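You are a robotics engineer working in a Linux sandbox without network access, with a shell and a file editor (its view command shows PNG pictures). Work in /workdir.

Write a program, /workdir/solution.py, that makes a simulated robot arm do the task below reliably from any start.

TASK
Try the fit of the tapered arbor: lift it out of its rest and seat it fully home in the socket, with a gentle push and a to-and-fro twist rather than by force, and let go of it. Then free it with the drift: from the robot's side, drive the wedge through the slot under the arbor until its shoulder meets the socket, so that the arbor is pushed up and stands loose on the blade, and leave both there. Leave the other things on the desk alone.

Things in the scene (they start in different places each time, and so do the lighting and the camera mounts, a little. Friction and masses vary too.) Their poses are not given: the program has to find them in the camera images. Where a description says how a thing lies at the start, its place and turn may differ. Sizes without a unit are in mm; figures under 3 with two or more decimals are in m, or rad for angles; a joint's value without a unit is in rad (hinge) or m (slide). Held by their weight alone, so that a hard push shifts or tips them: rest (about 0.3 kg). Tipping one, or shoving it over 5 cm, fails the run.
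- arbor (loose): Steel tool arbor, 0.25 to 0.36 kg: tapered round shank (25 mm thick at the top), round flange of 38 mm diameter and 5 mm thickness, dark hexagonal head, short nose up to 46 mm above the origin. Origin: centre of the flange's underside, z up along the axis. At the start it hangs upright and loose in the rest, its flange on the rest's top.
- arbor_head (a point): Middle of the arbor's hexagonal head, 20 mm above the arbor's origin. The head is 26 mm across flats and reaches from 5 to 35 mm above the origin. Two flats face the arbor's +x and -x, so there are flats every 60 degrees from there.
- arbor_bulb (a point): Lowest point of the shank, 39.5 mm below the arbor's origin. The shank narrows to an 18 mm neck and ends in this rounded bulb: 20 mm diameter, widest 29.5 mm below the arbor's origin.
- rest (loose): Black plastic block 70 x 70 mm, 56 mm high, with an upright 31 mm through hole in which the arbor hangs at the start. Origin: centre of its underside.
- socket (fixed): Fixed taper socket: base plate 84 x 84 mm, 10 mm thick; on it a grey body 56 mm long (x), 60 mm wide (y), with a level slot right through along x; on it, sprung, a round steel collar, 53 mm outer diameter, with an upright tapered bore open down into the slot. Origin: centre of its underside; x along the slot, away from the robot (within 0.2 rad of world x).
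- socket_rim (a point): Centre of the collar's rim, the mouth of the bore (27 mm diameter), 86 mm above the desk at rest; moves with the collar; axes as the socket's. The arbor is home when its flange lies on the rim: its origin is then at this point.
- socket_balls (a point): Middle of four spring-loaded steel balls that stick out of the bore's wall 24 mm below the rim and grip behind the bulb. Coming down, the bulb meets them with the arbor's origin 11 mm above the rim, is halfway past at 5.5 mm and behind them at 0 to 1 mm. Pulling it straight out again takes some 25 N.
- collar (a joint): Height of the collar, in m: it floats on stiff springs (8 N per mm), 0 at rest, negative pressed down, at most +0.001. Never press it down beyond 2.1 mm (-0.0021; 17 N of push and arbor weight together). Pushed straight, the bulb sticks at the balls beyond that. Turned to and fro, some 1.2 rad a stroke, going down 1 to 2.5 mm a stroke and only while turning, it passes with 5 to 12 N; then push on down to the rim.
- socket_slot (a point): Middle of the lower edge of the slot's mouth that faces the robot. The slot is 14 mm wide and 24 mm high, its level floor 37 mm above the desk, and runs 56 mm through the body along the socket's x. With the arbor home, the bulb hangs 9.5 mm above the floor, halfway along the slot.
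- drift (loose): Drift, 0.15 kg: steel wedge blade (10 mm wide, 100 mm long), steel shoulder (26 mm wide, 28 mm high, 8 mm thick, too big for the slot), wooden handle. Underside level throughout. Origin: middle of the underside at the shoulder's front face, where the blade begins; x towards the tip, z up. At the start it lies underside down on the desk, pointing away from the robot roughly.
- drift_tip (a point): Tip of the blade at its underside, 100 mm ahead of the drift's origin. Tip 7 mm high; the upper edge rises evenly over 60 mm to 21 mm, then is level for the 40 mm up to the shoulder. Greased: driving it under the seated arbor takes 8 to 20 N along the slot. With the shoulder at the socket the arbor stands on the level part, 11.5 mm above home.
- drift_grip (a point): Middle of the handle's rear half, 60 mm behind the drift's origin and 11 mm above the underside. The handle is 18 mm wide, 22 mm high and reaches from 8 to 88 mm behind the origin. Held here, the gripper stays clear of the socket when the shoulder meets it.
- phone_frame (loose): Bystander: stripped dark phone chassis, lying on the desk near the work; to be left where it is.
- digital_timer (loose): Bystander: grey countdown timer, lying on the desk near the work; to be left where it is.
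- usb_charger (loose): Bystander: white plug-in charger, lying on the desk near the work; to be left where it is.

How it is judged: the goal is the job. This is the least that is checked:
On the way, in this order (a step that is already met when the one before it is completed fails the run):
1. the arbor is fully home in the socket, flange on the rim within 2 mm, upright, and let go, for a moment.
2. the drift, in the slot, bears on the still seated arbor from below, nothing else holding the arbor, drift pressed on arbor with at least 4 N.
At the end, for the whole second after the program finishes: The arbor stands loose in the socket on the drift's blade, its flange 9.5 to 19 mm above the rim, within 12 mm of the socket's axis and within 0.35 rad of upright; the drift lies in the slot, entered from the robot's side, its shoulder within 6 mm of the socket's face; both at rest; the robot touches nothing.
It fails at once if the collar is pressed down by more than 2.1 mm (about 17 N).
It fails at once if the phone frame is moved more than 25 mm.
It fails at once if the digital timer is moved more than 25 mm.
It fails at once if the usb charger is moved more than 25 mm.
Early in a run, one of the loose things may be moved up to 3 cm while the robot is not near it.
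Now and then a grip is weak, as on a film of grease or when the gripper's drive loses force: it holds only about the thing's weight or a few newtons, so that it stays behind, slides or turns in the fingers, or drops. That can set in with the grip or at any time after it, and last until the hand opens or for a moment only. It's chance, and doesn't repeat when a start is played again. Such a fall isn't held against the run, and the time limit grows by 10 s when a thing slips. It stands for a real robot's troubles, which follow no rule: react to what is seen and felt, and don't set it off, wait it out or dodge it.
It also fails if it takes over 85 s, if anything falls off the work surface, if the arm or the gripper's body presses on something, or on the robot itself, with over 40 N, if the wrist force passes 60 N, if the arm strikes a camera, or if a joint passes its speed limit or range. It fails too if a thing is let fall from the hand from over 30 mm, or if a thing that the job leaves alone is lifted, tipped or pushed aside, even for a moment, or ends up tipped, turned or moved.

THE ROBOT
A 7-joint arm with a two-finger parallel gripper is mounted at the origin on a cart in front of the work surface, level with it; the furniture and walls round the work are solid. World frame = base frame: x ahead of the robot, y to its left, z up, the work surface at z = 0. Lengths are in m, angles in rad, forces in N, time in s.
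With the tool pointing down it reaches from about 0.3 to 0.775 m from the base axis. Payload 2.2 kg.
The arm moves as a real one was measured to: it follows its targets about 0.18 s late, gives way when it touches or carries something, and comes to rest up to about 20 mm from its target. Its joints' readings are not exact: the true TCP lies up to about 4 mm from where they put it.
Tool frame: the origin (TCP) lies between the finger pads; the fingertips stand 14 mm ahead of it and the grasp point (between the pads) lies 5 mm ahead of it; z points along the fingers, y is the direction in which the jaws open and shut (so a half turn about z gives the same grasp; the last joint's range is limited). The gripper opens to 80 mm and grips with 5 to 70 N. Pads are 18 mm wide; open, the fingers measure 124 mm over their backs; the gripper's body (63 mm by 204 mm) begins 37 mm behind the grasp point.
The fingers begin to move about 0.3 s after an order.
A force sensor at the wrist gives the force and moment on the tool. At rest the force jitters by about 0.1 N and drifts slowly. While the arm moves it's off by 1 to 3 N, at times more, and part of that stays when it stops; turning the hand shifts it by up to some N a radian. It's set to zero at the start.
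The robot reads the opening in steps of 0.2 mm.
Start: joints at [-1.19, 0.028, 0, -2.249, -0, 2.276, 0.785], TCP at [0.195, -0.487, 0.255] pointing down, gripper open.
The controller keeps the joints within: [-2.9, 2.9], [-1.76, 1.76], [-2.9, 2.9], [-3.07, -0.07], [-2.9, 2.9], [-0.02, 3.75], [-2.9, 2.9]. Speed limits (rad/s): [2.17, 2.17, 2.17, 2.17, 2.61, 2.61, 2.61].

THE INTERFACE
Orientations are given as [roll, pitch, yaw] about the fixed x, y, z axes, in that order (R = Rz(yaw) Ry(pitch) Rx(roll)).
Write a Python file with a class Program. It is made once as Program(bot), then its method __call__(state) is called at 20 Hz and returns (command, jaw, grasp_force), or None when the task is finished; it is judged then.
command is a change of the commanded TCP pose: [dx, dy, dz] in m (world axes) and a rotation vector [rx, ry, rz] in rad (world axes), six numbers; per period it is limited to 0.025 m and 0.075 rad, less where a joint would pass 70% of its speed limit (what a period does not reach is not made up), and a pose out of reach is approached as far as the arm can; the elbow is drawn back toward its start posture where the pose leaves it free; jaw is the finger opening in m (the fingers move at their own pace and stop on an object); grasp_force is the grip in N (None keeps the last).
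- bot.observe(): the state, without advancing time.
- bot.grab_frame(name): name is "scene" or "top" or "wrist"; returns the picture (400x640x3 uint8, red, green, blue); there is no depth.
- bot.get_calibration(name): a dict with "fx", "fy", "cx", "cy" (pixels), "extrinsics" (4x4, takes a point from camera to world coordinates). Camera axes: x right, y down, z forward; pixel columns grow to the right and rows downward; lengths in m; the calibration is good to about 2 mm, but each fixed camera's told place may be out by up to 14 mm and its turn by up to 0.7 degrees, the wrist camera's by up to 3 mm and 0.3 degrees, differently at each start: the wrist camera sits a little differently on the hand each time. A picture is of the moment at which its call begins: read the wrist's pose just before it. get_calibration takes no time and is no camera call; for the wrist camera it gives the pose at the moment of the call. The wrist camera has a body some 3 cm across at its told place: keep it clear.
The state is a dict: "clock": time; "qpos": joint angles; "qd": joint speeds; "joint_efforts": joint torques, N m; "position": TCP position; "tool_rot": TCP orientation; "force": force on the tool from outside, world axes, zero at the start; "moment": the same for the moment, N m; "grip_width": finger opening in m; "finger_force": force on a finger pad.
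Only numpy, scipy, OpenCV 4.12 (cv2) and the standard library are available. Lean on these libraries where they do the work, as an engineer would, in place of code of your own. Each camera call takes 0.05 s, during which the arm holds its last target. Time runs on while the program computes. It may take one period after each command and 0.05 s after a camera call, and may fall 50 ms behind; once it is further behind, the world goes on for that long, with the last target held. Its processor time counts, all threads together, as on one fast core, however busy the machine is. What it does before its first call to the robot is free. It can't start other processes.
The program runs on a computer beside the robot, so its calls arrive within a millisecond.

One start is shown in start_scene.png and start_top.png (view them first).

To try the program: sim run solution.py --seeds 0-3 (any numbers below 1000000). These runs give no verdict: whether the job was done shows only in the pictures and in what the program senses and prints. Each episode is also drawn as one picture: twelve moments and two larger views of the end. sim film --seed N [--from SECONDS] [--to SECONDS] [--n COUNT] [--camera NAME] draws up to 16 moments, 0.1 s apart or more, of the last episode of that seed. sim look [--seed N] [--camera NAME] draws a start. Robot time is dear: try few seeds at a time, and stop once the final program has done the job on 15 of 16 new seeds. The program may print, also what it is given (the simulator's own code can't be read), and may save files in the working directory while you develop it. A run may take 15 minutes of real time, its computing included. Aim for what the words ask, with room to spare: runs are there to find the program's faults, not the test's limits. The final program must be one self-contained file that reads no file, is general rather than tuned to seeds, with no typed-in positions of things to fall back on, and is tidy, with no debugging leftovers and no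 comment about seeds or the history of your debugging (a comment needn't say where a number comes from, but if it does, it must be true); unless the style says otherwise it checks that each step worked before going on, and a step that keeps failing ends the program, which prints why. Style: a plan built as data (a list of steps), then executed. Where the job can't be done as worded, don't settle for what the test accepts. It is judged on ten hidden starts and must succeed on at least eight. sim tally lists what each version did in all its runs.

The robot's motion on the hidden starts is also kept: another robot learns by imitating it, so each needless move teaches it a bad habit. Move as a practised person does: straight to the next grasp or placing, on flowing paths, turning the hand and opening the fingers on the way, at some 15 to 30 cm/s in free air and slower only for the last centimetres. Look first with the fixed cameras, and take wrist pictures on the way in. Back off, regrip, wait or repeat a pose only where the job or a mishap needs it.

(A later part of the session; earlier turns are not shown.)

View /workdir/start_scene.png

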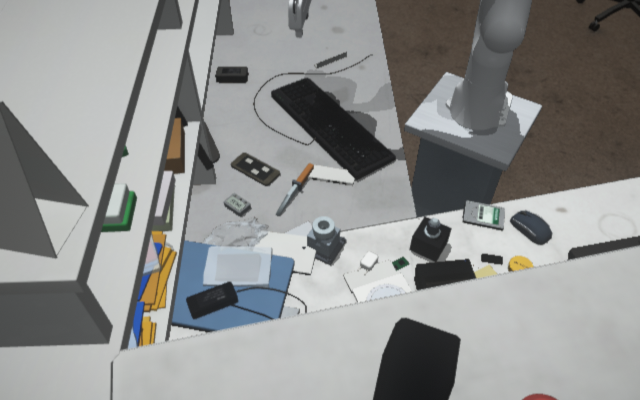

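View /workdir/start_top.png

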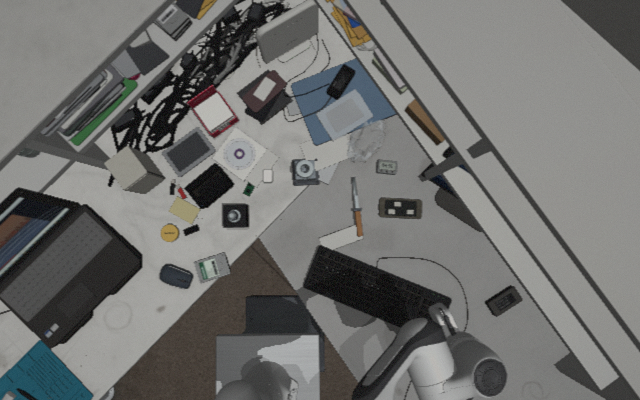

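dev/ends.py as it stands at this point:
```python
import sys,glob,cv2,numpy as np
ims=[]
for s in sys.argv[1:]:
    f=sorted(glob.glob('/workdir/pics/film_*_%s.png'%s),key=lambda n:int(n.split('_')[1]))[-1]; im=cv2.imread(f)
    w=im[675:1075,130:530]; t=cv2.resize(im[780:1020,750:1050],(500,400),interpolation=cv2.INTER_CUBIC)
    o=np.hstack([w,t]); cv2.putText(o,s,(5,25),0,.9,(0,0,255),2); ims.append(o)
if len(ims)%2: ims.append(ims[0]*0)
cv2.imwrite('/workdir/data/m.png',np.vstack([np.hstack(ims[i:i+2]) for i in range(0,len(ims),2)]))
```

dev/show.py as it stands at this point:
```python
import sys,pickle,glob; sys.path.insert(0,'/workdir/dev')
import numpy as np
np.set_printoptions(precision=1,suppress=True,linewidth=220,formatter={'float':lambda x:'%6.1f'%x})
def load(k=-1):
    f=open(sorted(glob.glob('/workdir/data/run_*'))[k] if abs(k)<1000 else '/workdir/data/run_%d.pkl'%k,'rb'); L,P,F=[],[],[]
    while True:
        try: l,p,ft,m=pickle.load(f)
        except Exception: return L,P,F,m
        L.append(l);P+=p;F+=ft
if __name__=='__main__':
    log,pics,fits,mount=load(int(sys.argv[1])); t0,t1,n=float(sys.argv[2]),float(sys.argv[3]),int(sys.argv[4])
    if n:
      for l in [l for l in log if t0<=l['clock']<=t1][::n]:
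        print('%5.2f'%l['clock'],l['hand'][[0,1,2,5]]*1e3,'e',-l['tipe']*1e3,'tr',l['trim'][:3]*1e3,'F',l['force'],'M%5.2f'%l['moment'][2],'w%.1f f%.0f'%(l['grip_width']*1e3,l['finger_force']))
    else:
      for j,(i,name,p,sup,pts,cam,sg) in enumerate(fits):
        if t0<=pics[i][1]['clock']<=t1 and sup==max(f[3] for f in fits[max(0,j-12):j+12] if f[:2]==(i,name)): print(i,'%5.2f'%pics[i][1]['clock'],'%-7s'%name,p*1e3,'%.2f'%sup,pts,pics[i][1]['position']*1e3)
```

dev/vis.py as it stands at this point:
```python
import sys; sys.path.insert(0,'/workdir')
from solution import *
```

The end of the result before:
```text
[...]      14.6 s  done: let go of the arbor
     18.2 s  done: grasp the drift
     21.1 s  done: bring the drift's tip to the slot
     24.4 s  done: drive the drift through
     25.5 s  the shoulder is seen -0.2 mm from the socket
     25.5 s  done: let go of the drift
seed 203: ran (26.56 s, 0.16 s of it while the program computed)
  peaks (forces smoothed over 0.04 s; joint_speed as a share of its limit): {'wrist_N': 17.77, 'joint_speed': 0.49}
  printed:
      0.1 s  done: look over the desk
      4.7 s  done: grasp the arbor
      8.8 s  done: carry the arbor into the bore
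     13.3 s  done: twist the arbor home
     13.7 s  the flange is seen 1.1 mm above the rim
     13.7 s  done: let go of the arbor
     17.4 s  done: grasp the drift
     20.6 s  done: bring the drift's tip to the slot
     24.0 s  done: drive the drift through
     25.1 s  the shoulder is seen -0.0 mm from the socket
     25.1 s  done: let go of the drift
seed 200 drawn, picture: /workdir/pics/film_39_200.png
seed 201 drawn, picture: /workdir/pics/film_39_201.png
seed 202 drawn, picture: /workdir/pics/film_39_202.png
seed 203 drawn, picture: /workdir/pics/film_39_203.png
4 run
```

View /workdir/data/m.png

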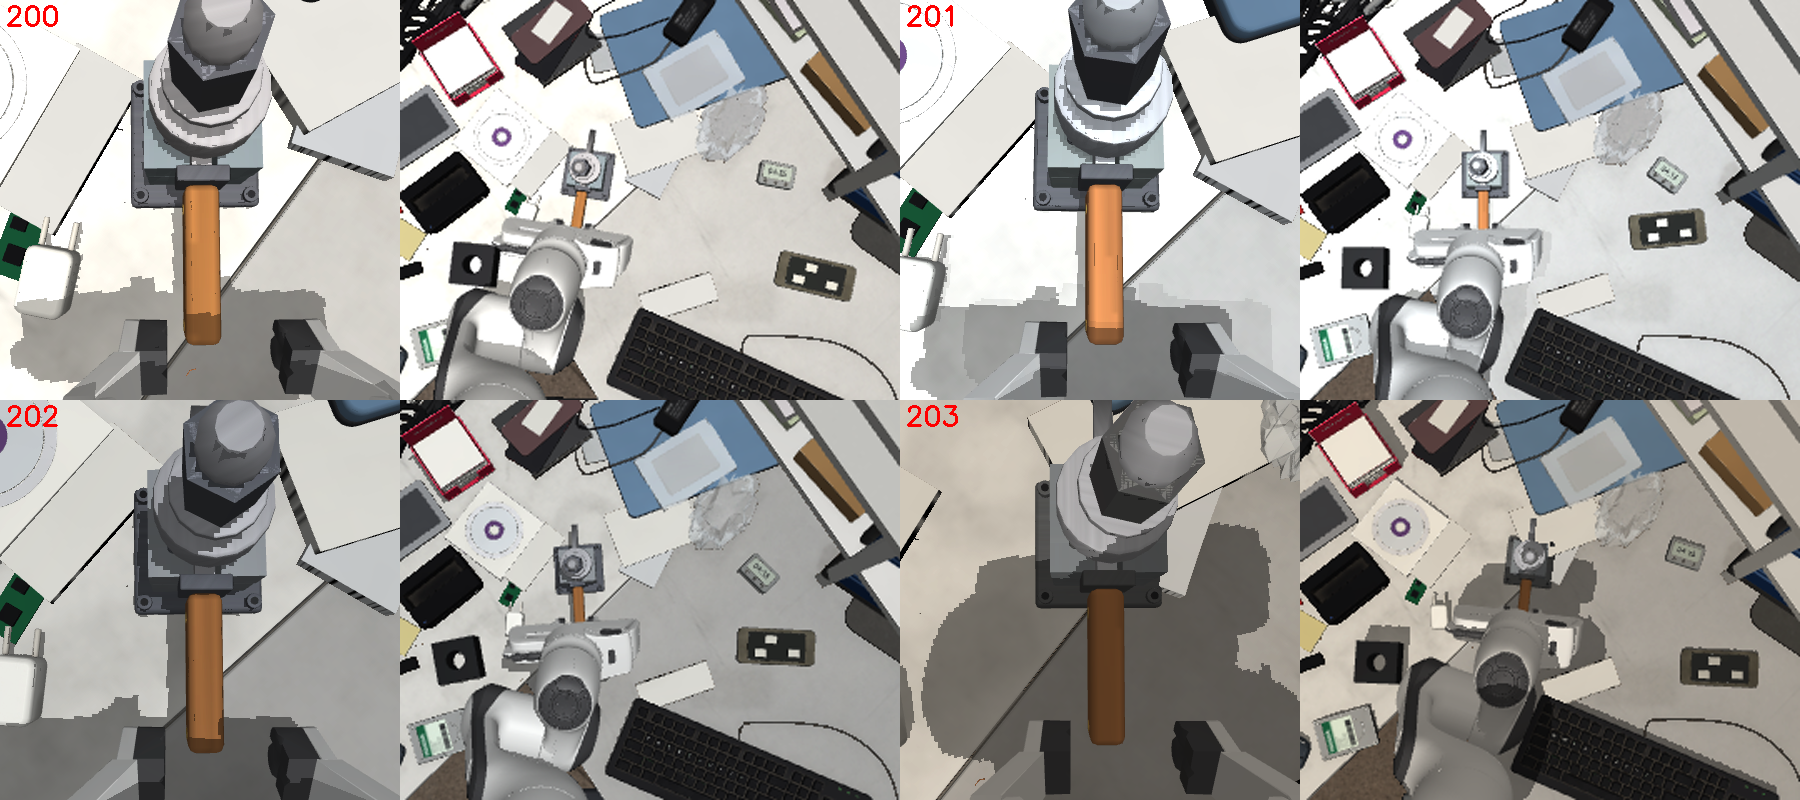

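```bash
cd /workdir && md5sum solution.py; sim run solution.py --seeds 204-209 | grep -v "done: \(look\|grasp the arbor\|carry\|let go of the arbor\|bring\|drive\)\|printed\|drawn"; python3 dev/ends.py 204 205 206 207 208 209
```

View /workdir/data/m.png

```text
47c4e31fb58f6a2e4632558945fa2ba2  solution.py
seed 204: ran (28.05 s, 0.1 s of it while the program computed)
  peaks (forces smoothed over 0.04 s; joint_speed as a share of its limit): {'wrist_N': 19.37, 'joint_speed': 0.49}
     14.4 s  done: twist the arbor home
     14.9 s  the flange is seen -0.6 mm above the rim
     18.9 s  done: grasp the drift
     26.7 s  the shoulder is seen -0.1 mm from the socket
     26.7 s  done: let go of the drift
seed 205: ran (26.94 s, 0.09 s of it while the program computed)
  peaks (forces smoothed over 0.04 s; joint_speed as a share of its limit): {'wrist_N': 16.13, 'joint_speed': 0.5}
     13.9 s  done: twist the arbor home
     14.4 s  the flange is seen 0.1 mm above the rim
     18.3 s  done: grasp the drift
     25.6 s  the shoulder is seen -0.2 mm from the socket
     25.6 s  done: let go of the drift
seed 206: ran (26.77 s, 0.17 s of it while the program computed)
  peaks (forces smoothed over 0.04 s; joint_speed as a share of its limit): {'wrist_N': 21.57, 'joint_speed': 0.49}
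     13.5 s  done: twist the arbor home
     14.0 s  the flange is seen 0.3 mm above the rim
     17.9 s  done: grasp the drift
     25.4 s  the shoulder is seen -0.7 mm from the socket
     25.4 s  done: let go of the drift
seed 207: ran (26.65 s, 0.1 s of it while the program computed)
  peaks (forces smoothed over 0.04 s; joint_speed as a share of its limit): {'wrist_N': 19.25, 'joint_speed': 0.49}
     13.7 s  done: twist the arbor home
     14.2 s  the flange is seen -0.7 mm above the rim
     17.9 s  done: grasp the drift
     25.3 s  the shoulder is seen -0.2 mm from the socket
     25.3 s  done: let go of the drift
seed 208: ran (26.34 s, 0.09 s of it while the program computed)
  peaks (forces smoothed over 0.04 s; joint_speed as a share of its limit): {'wrist_N': 19.16, 'joint_speed': 0.49}
     13.3 s  done: twist the arbor home
     13.8 s  the flange is seen 0.2 mm above the rim
     17.4 s  done: grasp the drift
     25.0 s  the shoulder is seen -0.1 mm from the socket
     25.0 s  done: let go of the drift
seed 209: ran (26.49 s, 0.09 s of it while the program computed)
  peaks (forces smoothed over 0.04 s; joint_speed as a share of its limit): {'wrist_N': 20.15, 'joint_speed': 0.63}
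     13.8 s  done: twist the arbor home
     14.2 s  the flange is seen -0.1 mm above the rim
     17.9 s  done: grasp the drift
     25.1 s  the shoulder is seen -0.2 mm from the socket
     25.1 s  done: let go of the drift
6 run
```

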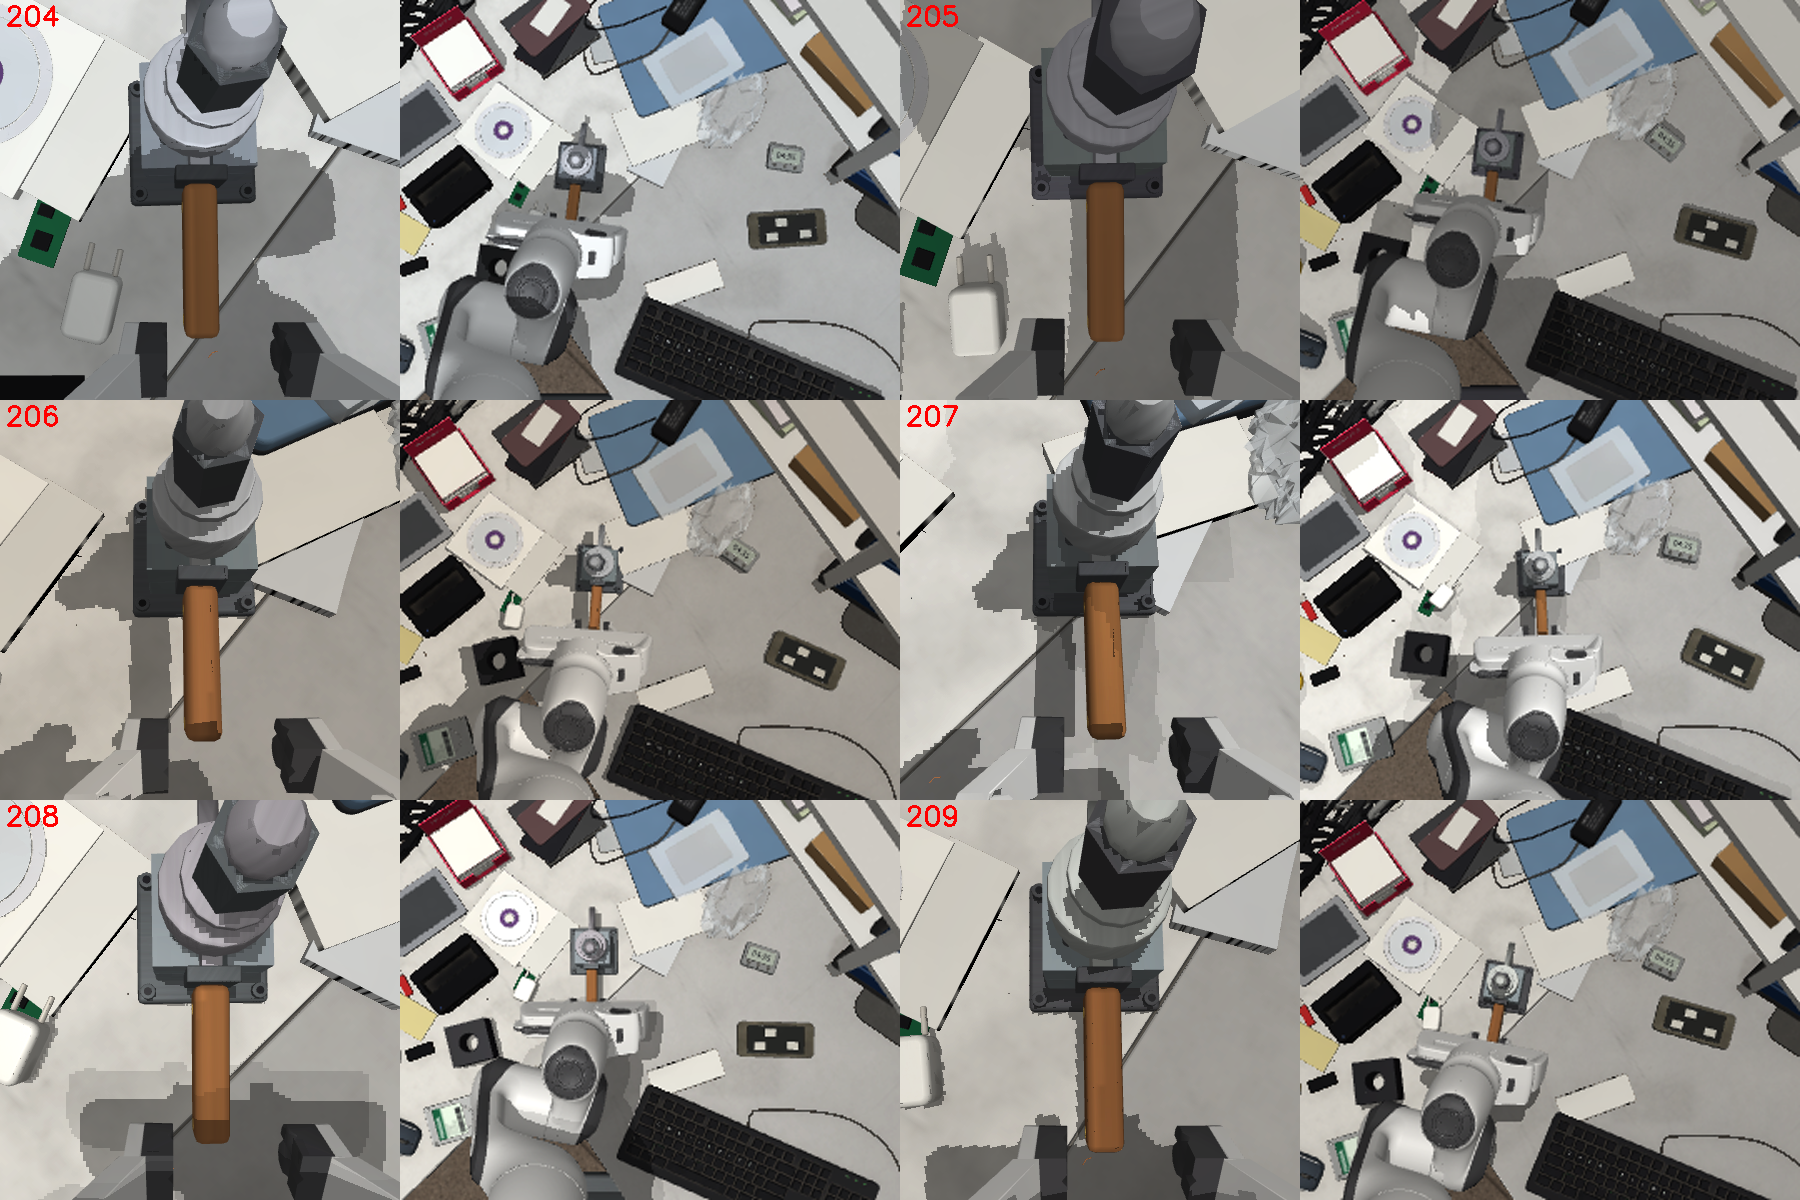

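```bash
cd /workdir && sim run solution.py --seeds 210-215 | grep -v "done: \(look\|grasp the arbor\|carry\|let go of the arbor\|bring\|drive\)\|printed\|drawn"; python3 dev/ends.py 210 211 212 213 214 215; sim tally; md5sum solution.py
```

View /workdir/data/m.png

```text
seed 210: ran (27.15 s, 0.1 s of it while the program computed)
  peaks (forces smoothed over 0.04 s; joint_speed as a share of its limit): {'wrist_N': 16.97, 'joint_speed': 0.49}
     14.9 s  done: twist the arbor home
     15.3 s  the flange is seen -0.6 mm above the rim
     18.9 s  done: grasp the drift
     25.8 s  the shoulder is seen -0.2 mm from the socket
     25.8 s  done: let go of the drift
seed 211: ran (28.07 s, 0.07 s of it while the program computed)
  peaks (forces smoothed over 0.04 s; joint_speed as a share of its limit): {'wrist_N': 22.01, 'joint_speed': 0.63}
     14.9 s  done: twist the arbor home
     15.3 s  the flange is seen 0.8 mm above the rim
     19.0 s  done: grasp the drift
     26.7 s  the shoulder is seen -0.2 mm from the socket
     26.7 s  done: let go of the drift
seed 212: ran (25.89 s, 0.09 s of it while the program computed)
  peaks (forces smoothed over 0.04 s; joint_speed as a share of its limit): {'wrist_N': 19.77, 'joint_speed': 0.49}
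     13.2 s  done: twist the arbor home
     13.6 s  the flange is seen 0.6 mm above the rim
     17.1 s  done: grasp the drift
     24.5 s  the shoulder is seen -0.3 mm from the socket
     24.5 s  done: let go of the drift
seed 213: ran (26.94 s, 0.09 s of it while the program computed)
  peaks (forces smoothed over 0.04 s; joint_speed as a share of its limit): {'wrist_N': 16.85, 'joint_speed': 0.67}
     13.8 s  done: twist the arbor home
     14.3 s  the flange is seen -0.5 mm above the rim
     18.2 s  done: grasp the drift
     25.6 s  the shoulder is seen -0.0 mm from the socket
     25.6 s  done: let go of the drift
seed 214: ran (37.79 s, 0.09 s of it while the program computed)
  peaks (forces smoothed over 0.04 s; joint_speed as a share of its limit): {'wrist_N': 22.54, 'joint_speed': 0.57}
     15.4 s  done: twist the arbor home
     15.8 s  the flange is seen -0.7 mm above the rim
     19.3 s  done: grasp the drift
     19.9 s  setback in 'bring the drift's tip to the slot': the drift slid or turned in the fingers
     28.9 s  done: grasp the drift
     36.4 s  the shoulder is seen -0.1 mm from the socket
     36.4 s  done: let go of the drift
seed 215: ran (27.18 s, 0.08 s of it while the program computed)
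  peaks (forces smoothed over 0.04 s; joint_speed as a share of its limit): {'wrist_N': 18.2, 'joint_speed': 0.59}
     14.4 s  done: twist the arbor home
     14.8 s  the flange is seen 0.4 mm above the rim
     18.4 s  done: grasp the drift
     25.8 s  the shoulder is seen -0.3 mm from the socket
     25.8 s  done: let go of the drift
6 run
versions 1-8: 15 runs
version 9, dev/dbg.py: 2 runs, on seeds 6-7; peak wrist force 18 N, highest fall 0 mm, largest shift of a thing to be left alone 0 mm
version 10, dev/dbg.py: 1 runs, on seeds 10; peak wrist force 20 N, highest fall 0 mm, largest shift of a thing to be left alone 0 mm
version 11, dev/dbg.py: 1 runs, on seeds 11; peak wrist force 17 N, highest fall 0 mm, largest shift of a thing to be left alone 0 mm
version 12, dev/dbg.py: 1 runs, on seeds 12; peak wrist force 6 N, highest fall 79 mm, largest shift of a thing to be left alone 0 mm
version 13, dev/dbg.py: 1 runs, on seeds 13; peak wrist force 17 N, highest fall 0 mm, largest shift of a thing to be left alone 0 mm
version 14, dev/dbg.py: 1 runs, on seeds 14; peak wrist force 8 N, highest fall 8 mm, largest shift of a thing to be left alone 0 mm
version 15, dev/dbg.py: 1 runs, on seeds 15; peak wrist force 18 N, highest fall 0 mm, largest shift of a thing to be left alone 0 mm
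version 16, dev/dbg.py: 4 runs, on seeds 20-23; peak wrist force 19 N, highest fall 0 mm, largest shift of a thing to be left alone 0 mm
version 17, dev/dbg.py: 1 runs, on seeds 8; peak wrist force 17 N, highest fall 0 mm, largest shift of a thing to be left alone 0 mm
version 18, dev/dbg.py: 3 runs, on seeds 24-26; peak wrist force 18 N, highest fall 0 mm, largest shift of a thing to be left alone 0 mm
version 19, solution.py: 4 runs, on seeds 100-103; peak wrist force 22 N, highest fall 0 mm, largest shift of a thing to be left alone 0 mm
version 20, solution.py as it stands: 16 runs, on seeds 200-215; peak wrist force 22 N, highest fall 0 mm, largest shift of a thing to be left alone 2 mm
47c4e31fb58f6a2e4632558945fa2ba2  solution.py
```

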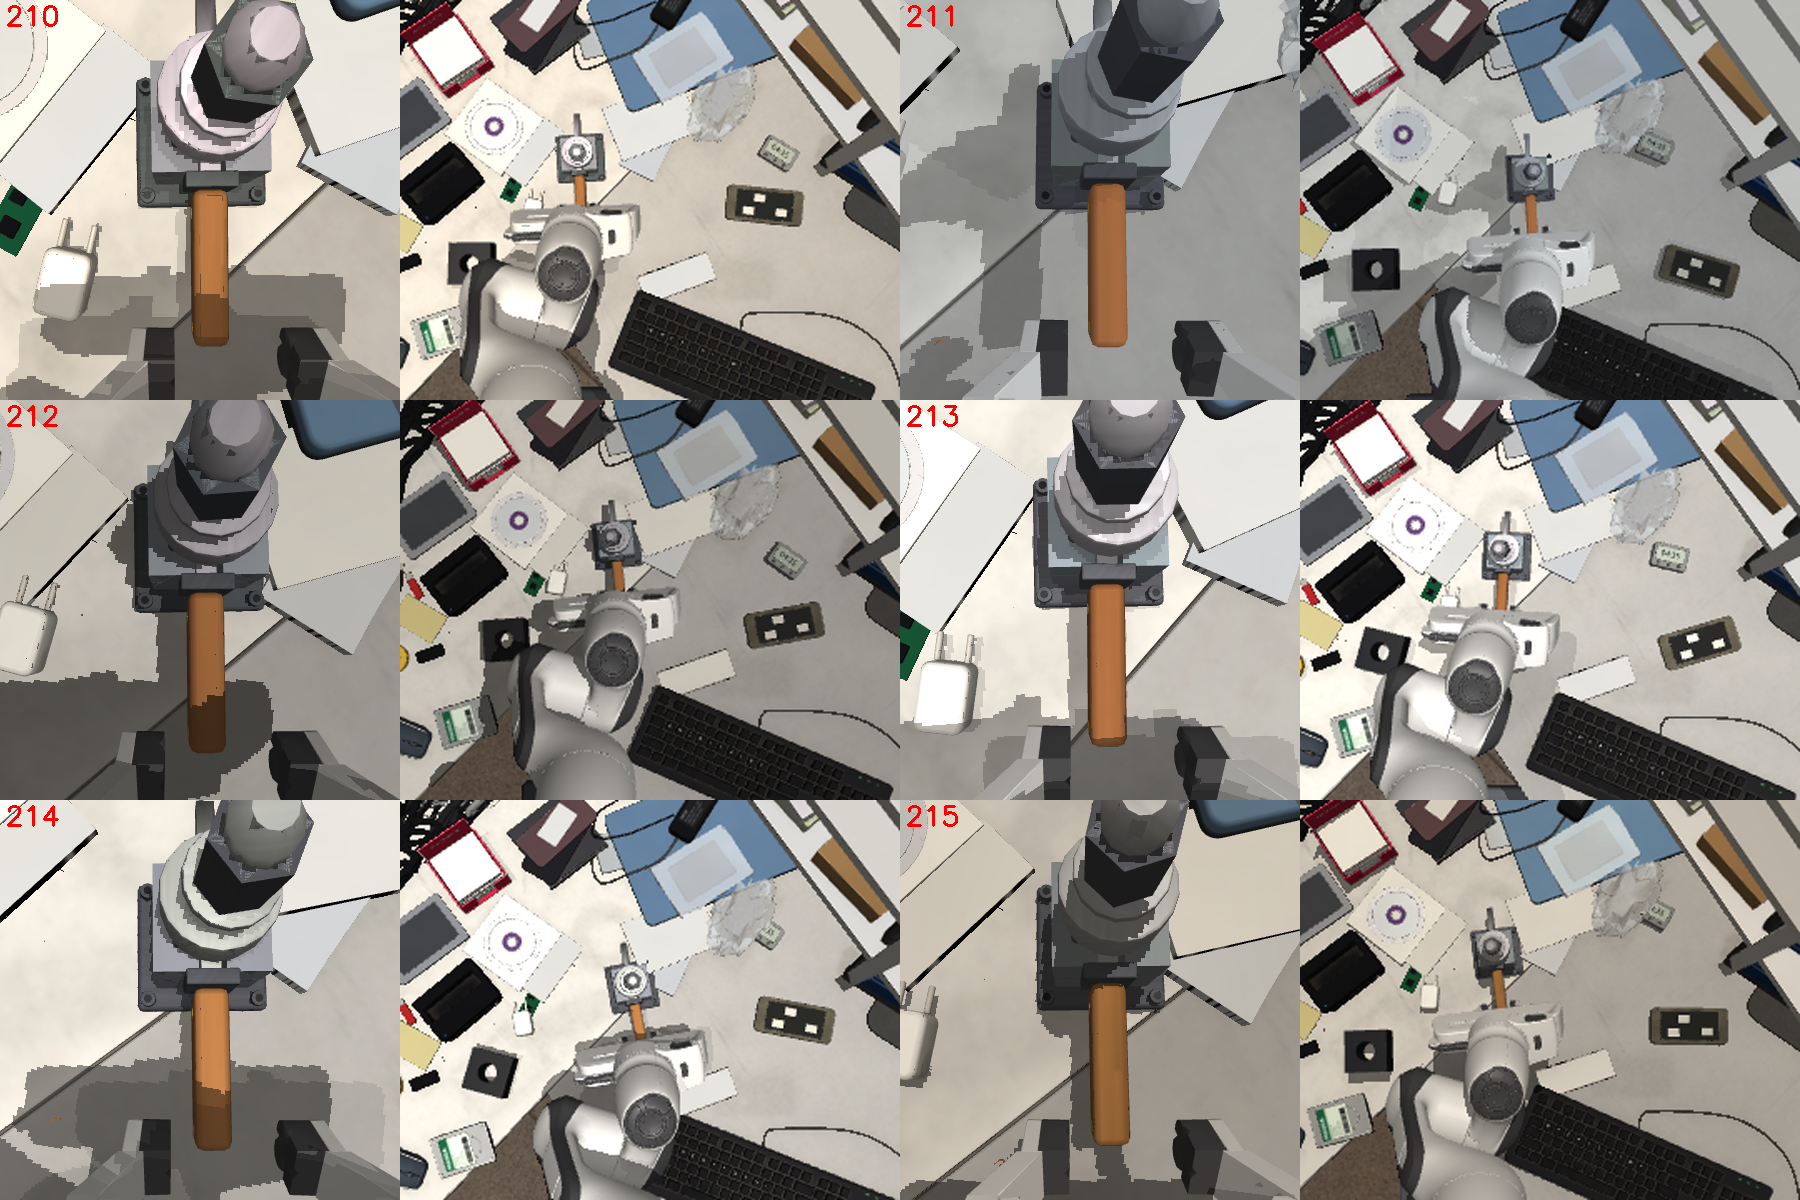

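```bash
cd /workdir && sim film --seed 214 --from 19.2 --to 29 --n 16 --camera wrist; sim --help 2>&1 | head -20; sim tally --help 2>&1 | head
```

View /workdir/pics/part_6_214.png

```text
picture: /workdir/pics/part_6_214.png
usage: sim [-h] {run,look,film,tally} ...

positional arguments:
  {run,look,film,tally}

options:
  -h, --help            show this help message and exit
usage: sim tally [-h] [program]

positional arguments:
  program

options:
  -h, --help  show this help message and exit
```

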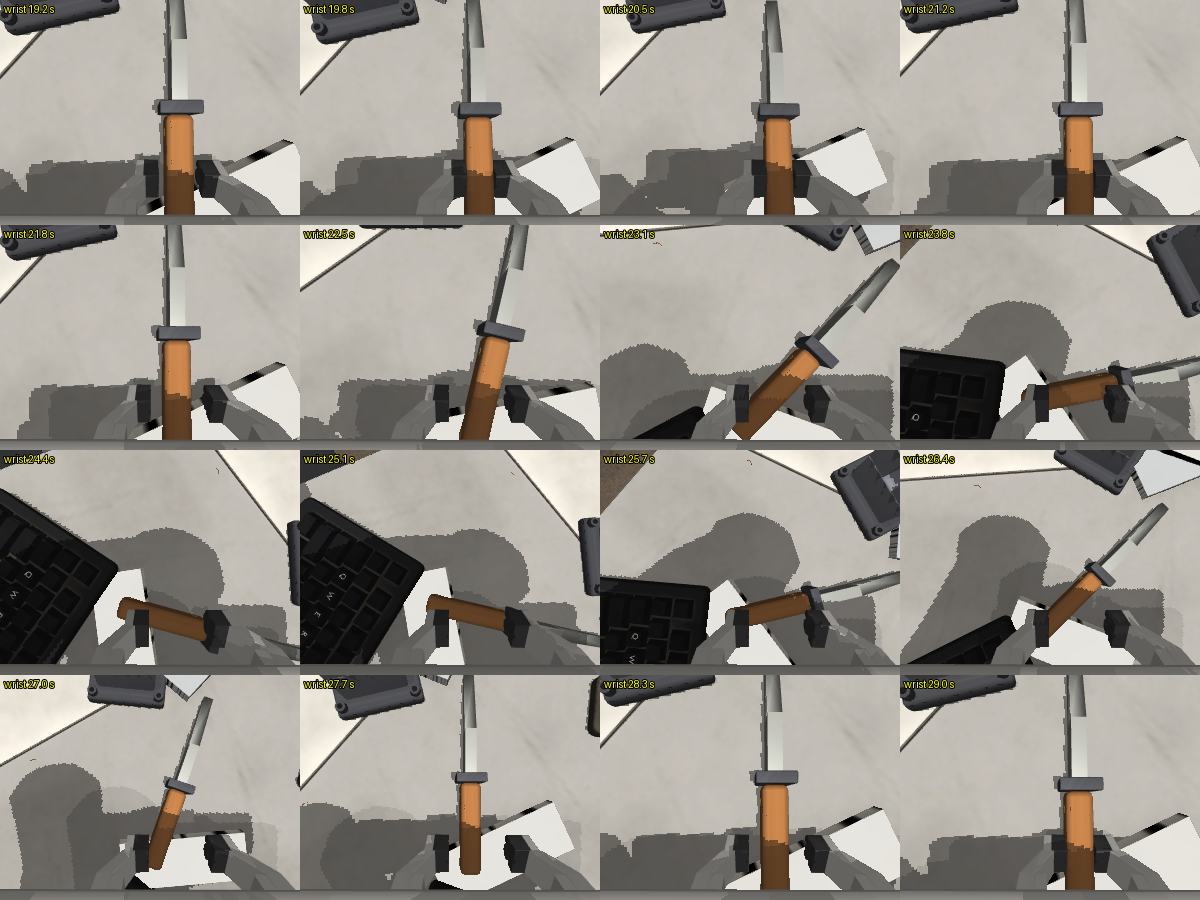

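```bash
cd /workdir && cat > dev/t14.py <<'E'
import sys,time; sys.path.insert(0,'/workdir/dev')
from show import *; from vis import *
def ld(f):
    fh=open(f,'rb'); L,P,F=[],[],[]
    while True:
        try: l,p,ft,m=pickle.load(fh)
        except Exception: return L,P,F,m
        L.append(l);P+=p;F+=ft
n=bad=0
for fn in sorted(glob.glob('/workdir/old/run_*'))[2:]:
    log,pics,fits,m=ld(fn); d={}
    for f in fits:
        if f[1]=='DRIFT' and pics[f[0]][0]=='wrist' and f[0]>1 and f[2][0]>.2 and f[2][2]<.012:
            if f[0] not in d or f[3]>d[f[0]][3]: d[f[0]]=f
    for i,t in d.items():
        v=View(pics[i][3],pics[i][2]); v.camera=v.camera@m; hand=hand_of(pics[i][1])
        for side, yaw in ((1, 0), (-1, np.pi)): v.hide_behind(FINGER, compose(hand, pose(y=side * pics[i][1]["grip_width"] / 2, yaw=yaw)))
        f=v.fit(DRIFT,find_drift(v).pose,STANDING); n+=1
        if f.support>.45 and (apart(f.pose,t[2])>.005 or abs(f.pose[5]-t[2][5])>.1):
            bad+=1; print('hand z %3.0f'%(hand[2]*1e3),'local %.2f/%d'%(t[3],t[4]),'whole %.2f/%d'%(f.support,f.points),'off %.0f mm %.2f rad'%(apart(f.pose,t[2])*1e3,f.pose[5]-t[2][5]))
print(n,bad)
E
python3 dev/t14.py; sim film --seed 200 --from 0 --to 17 --n 2 --camera top; python3 -c "
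import cv2,glob,os
f=max(glob.glob('/workdir/pics/part_*'),key=os.path.getmtime); print(f,cv2.imread(f).shape)"
```

```text
hand z 158 local 0.63/414 whole 0.64/105 off 88 mm -3.14 rad
hand z  28 local 0.79/397 whole 0.77/154 off 95 mm -3.14 rad
hand z  28 local 0.81/393 whole 0.84/151 off 97 mm -3.14 rad
hand z  24 local 0.71/388 whole 0.72/155 off 97 mm 3.14 rad
hand z  28 local 0.75/398 whole 0.77/160 off 96 mm -3.14 rad
hand z  13 local 0.78/358 whole 0.77/152 off 98 mm -3.14 rad
hand z  12 local 0.78/356 whole 0.78/165 off 97 mm -3.14 rad
hand z  13 local 0.74/357 whole 0.75/155 off 99 mm -3.14 rad
hand z  26 local 0.87/412 whole 0.81/161 off 97 mm 3.14 rad
hand z  25 local 0.71/403 whole 0.78/158 off 95 mm -3.14 rad
hand z 125 local 0.60/367 whole 0.54/93 off 99 mm -3.15 rad
178 11
picture: /workdir/pics/part_7_200.png
/workdir/pics/part_7_200.png (450, 1200, 3)
```

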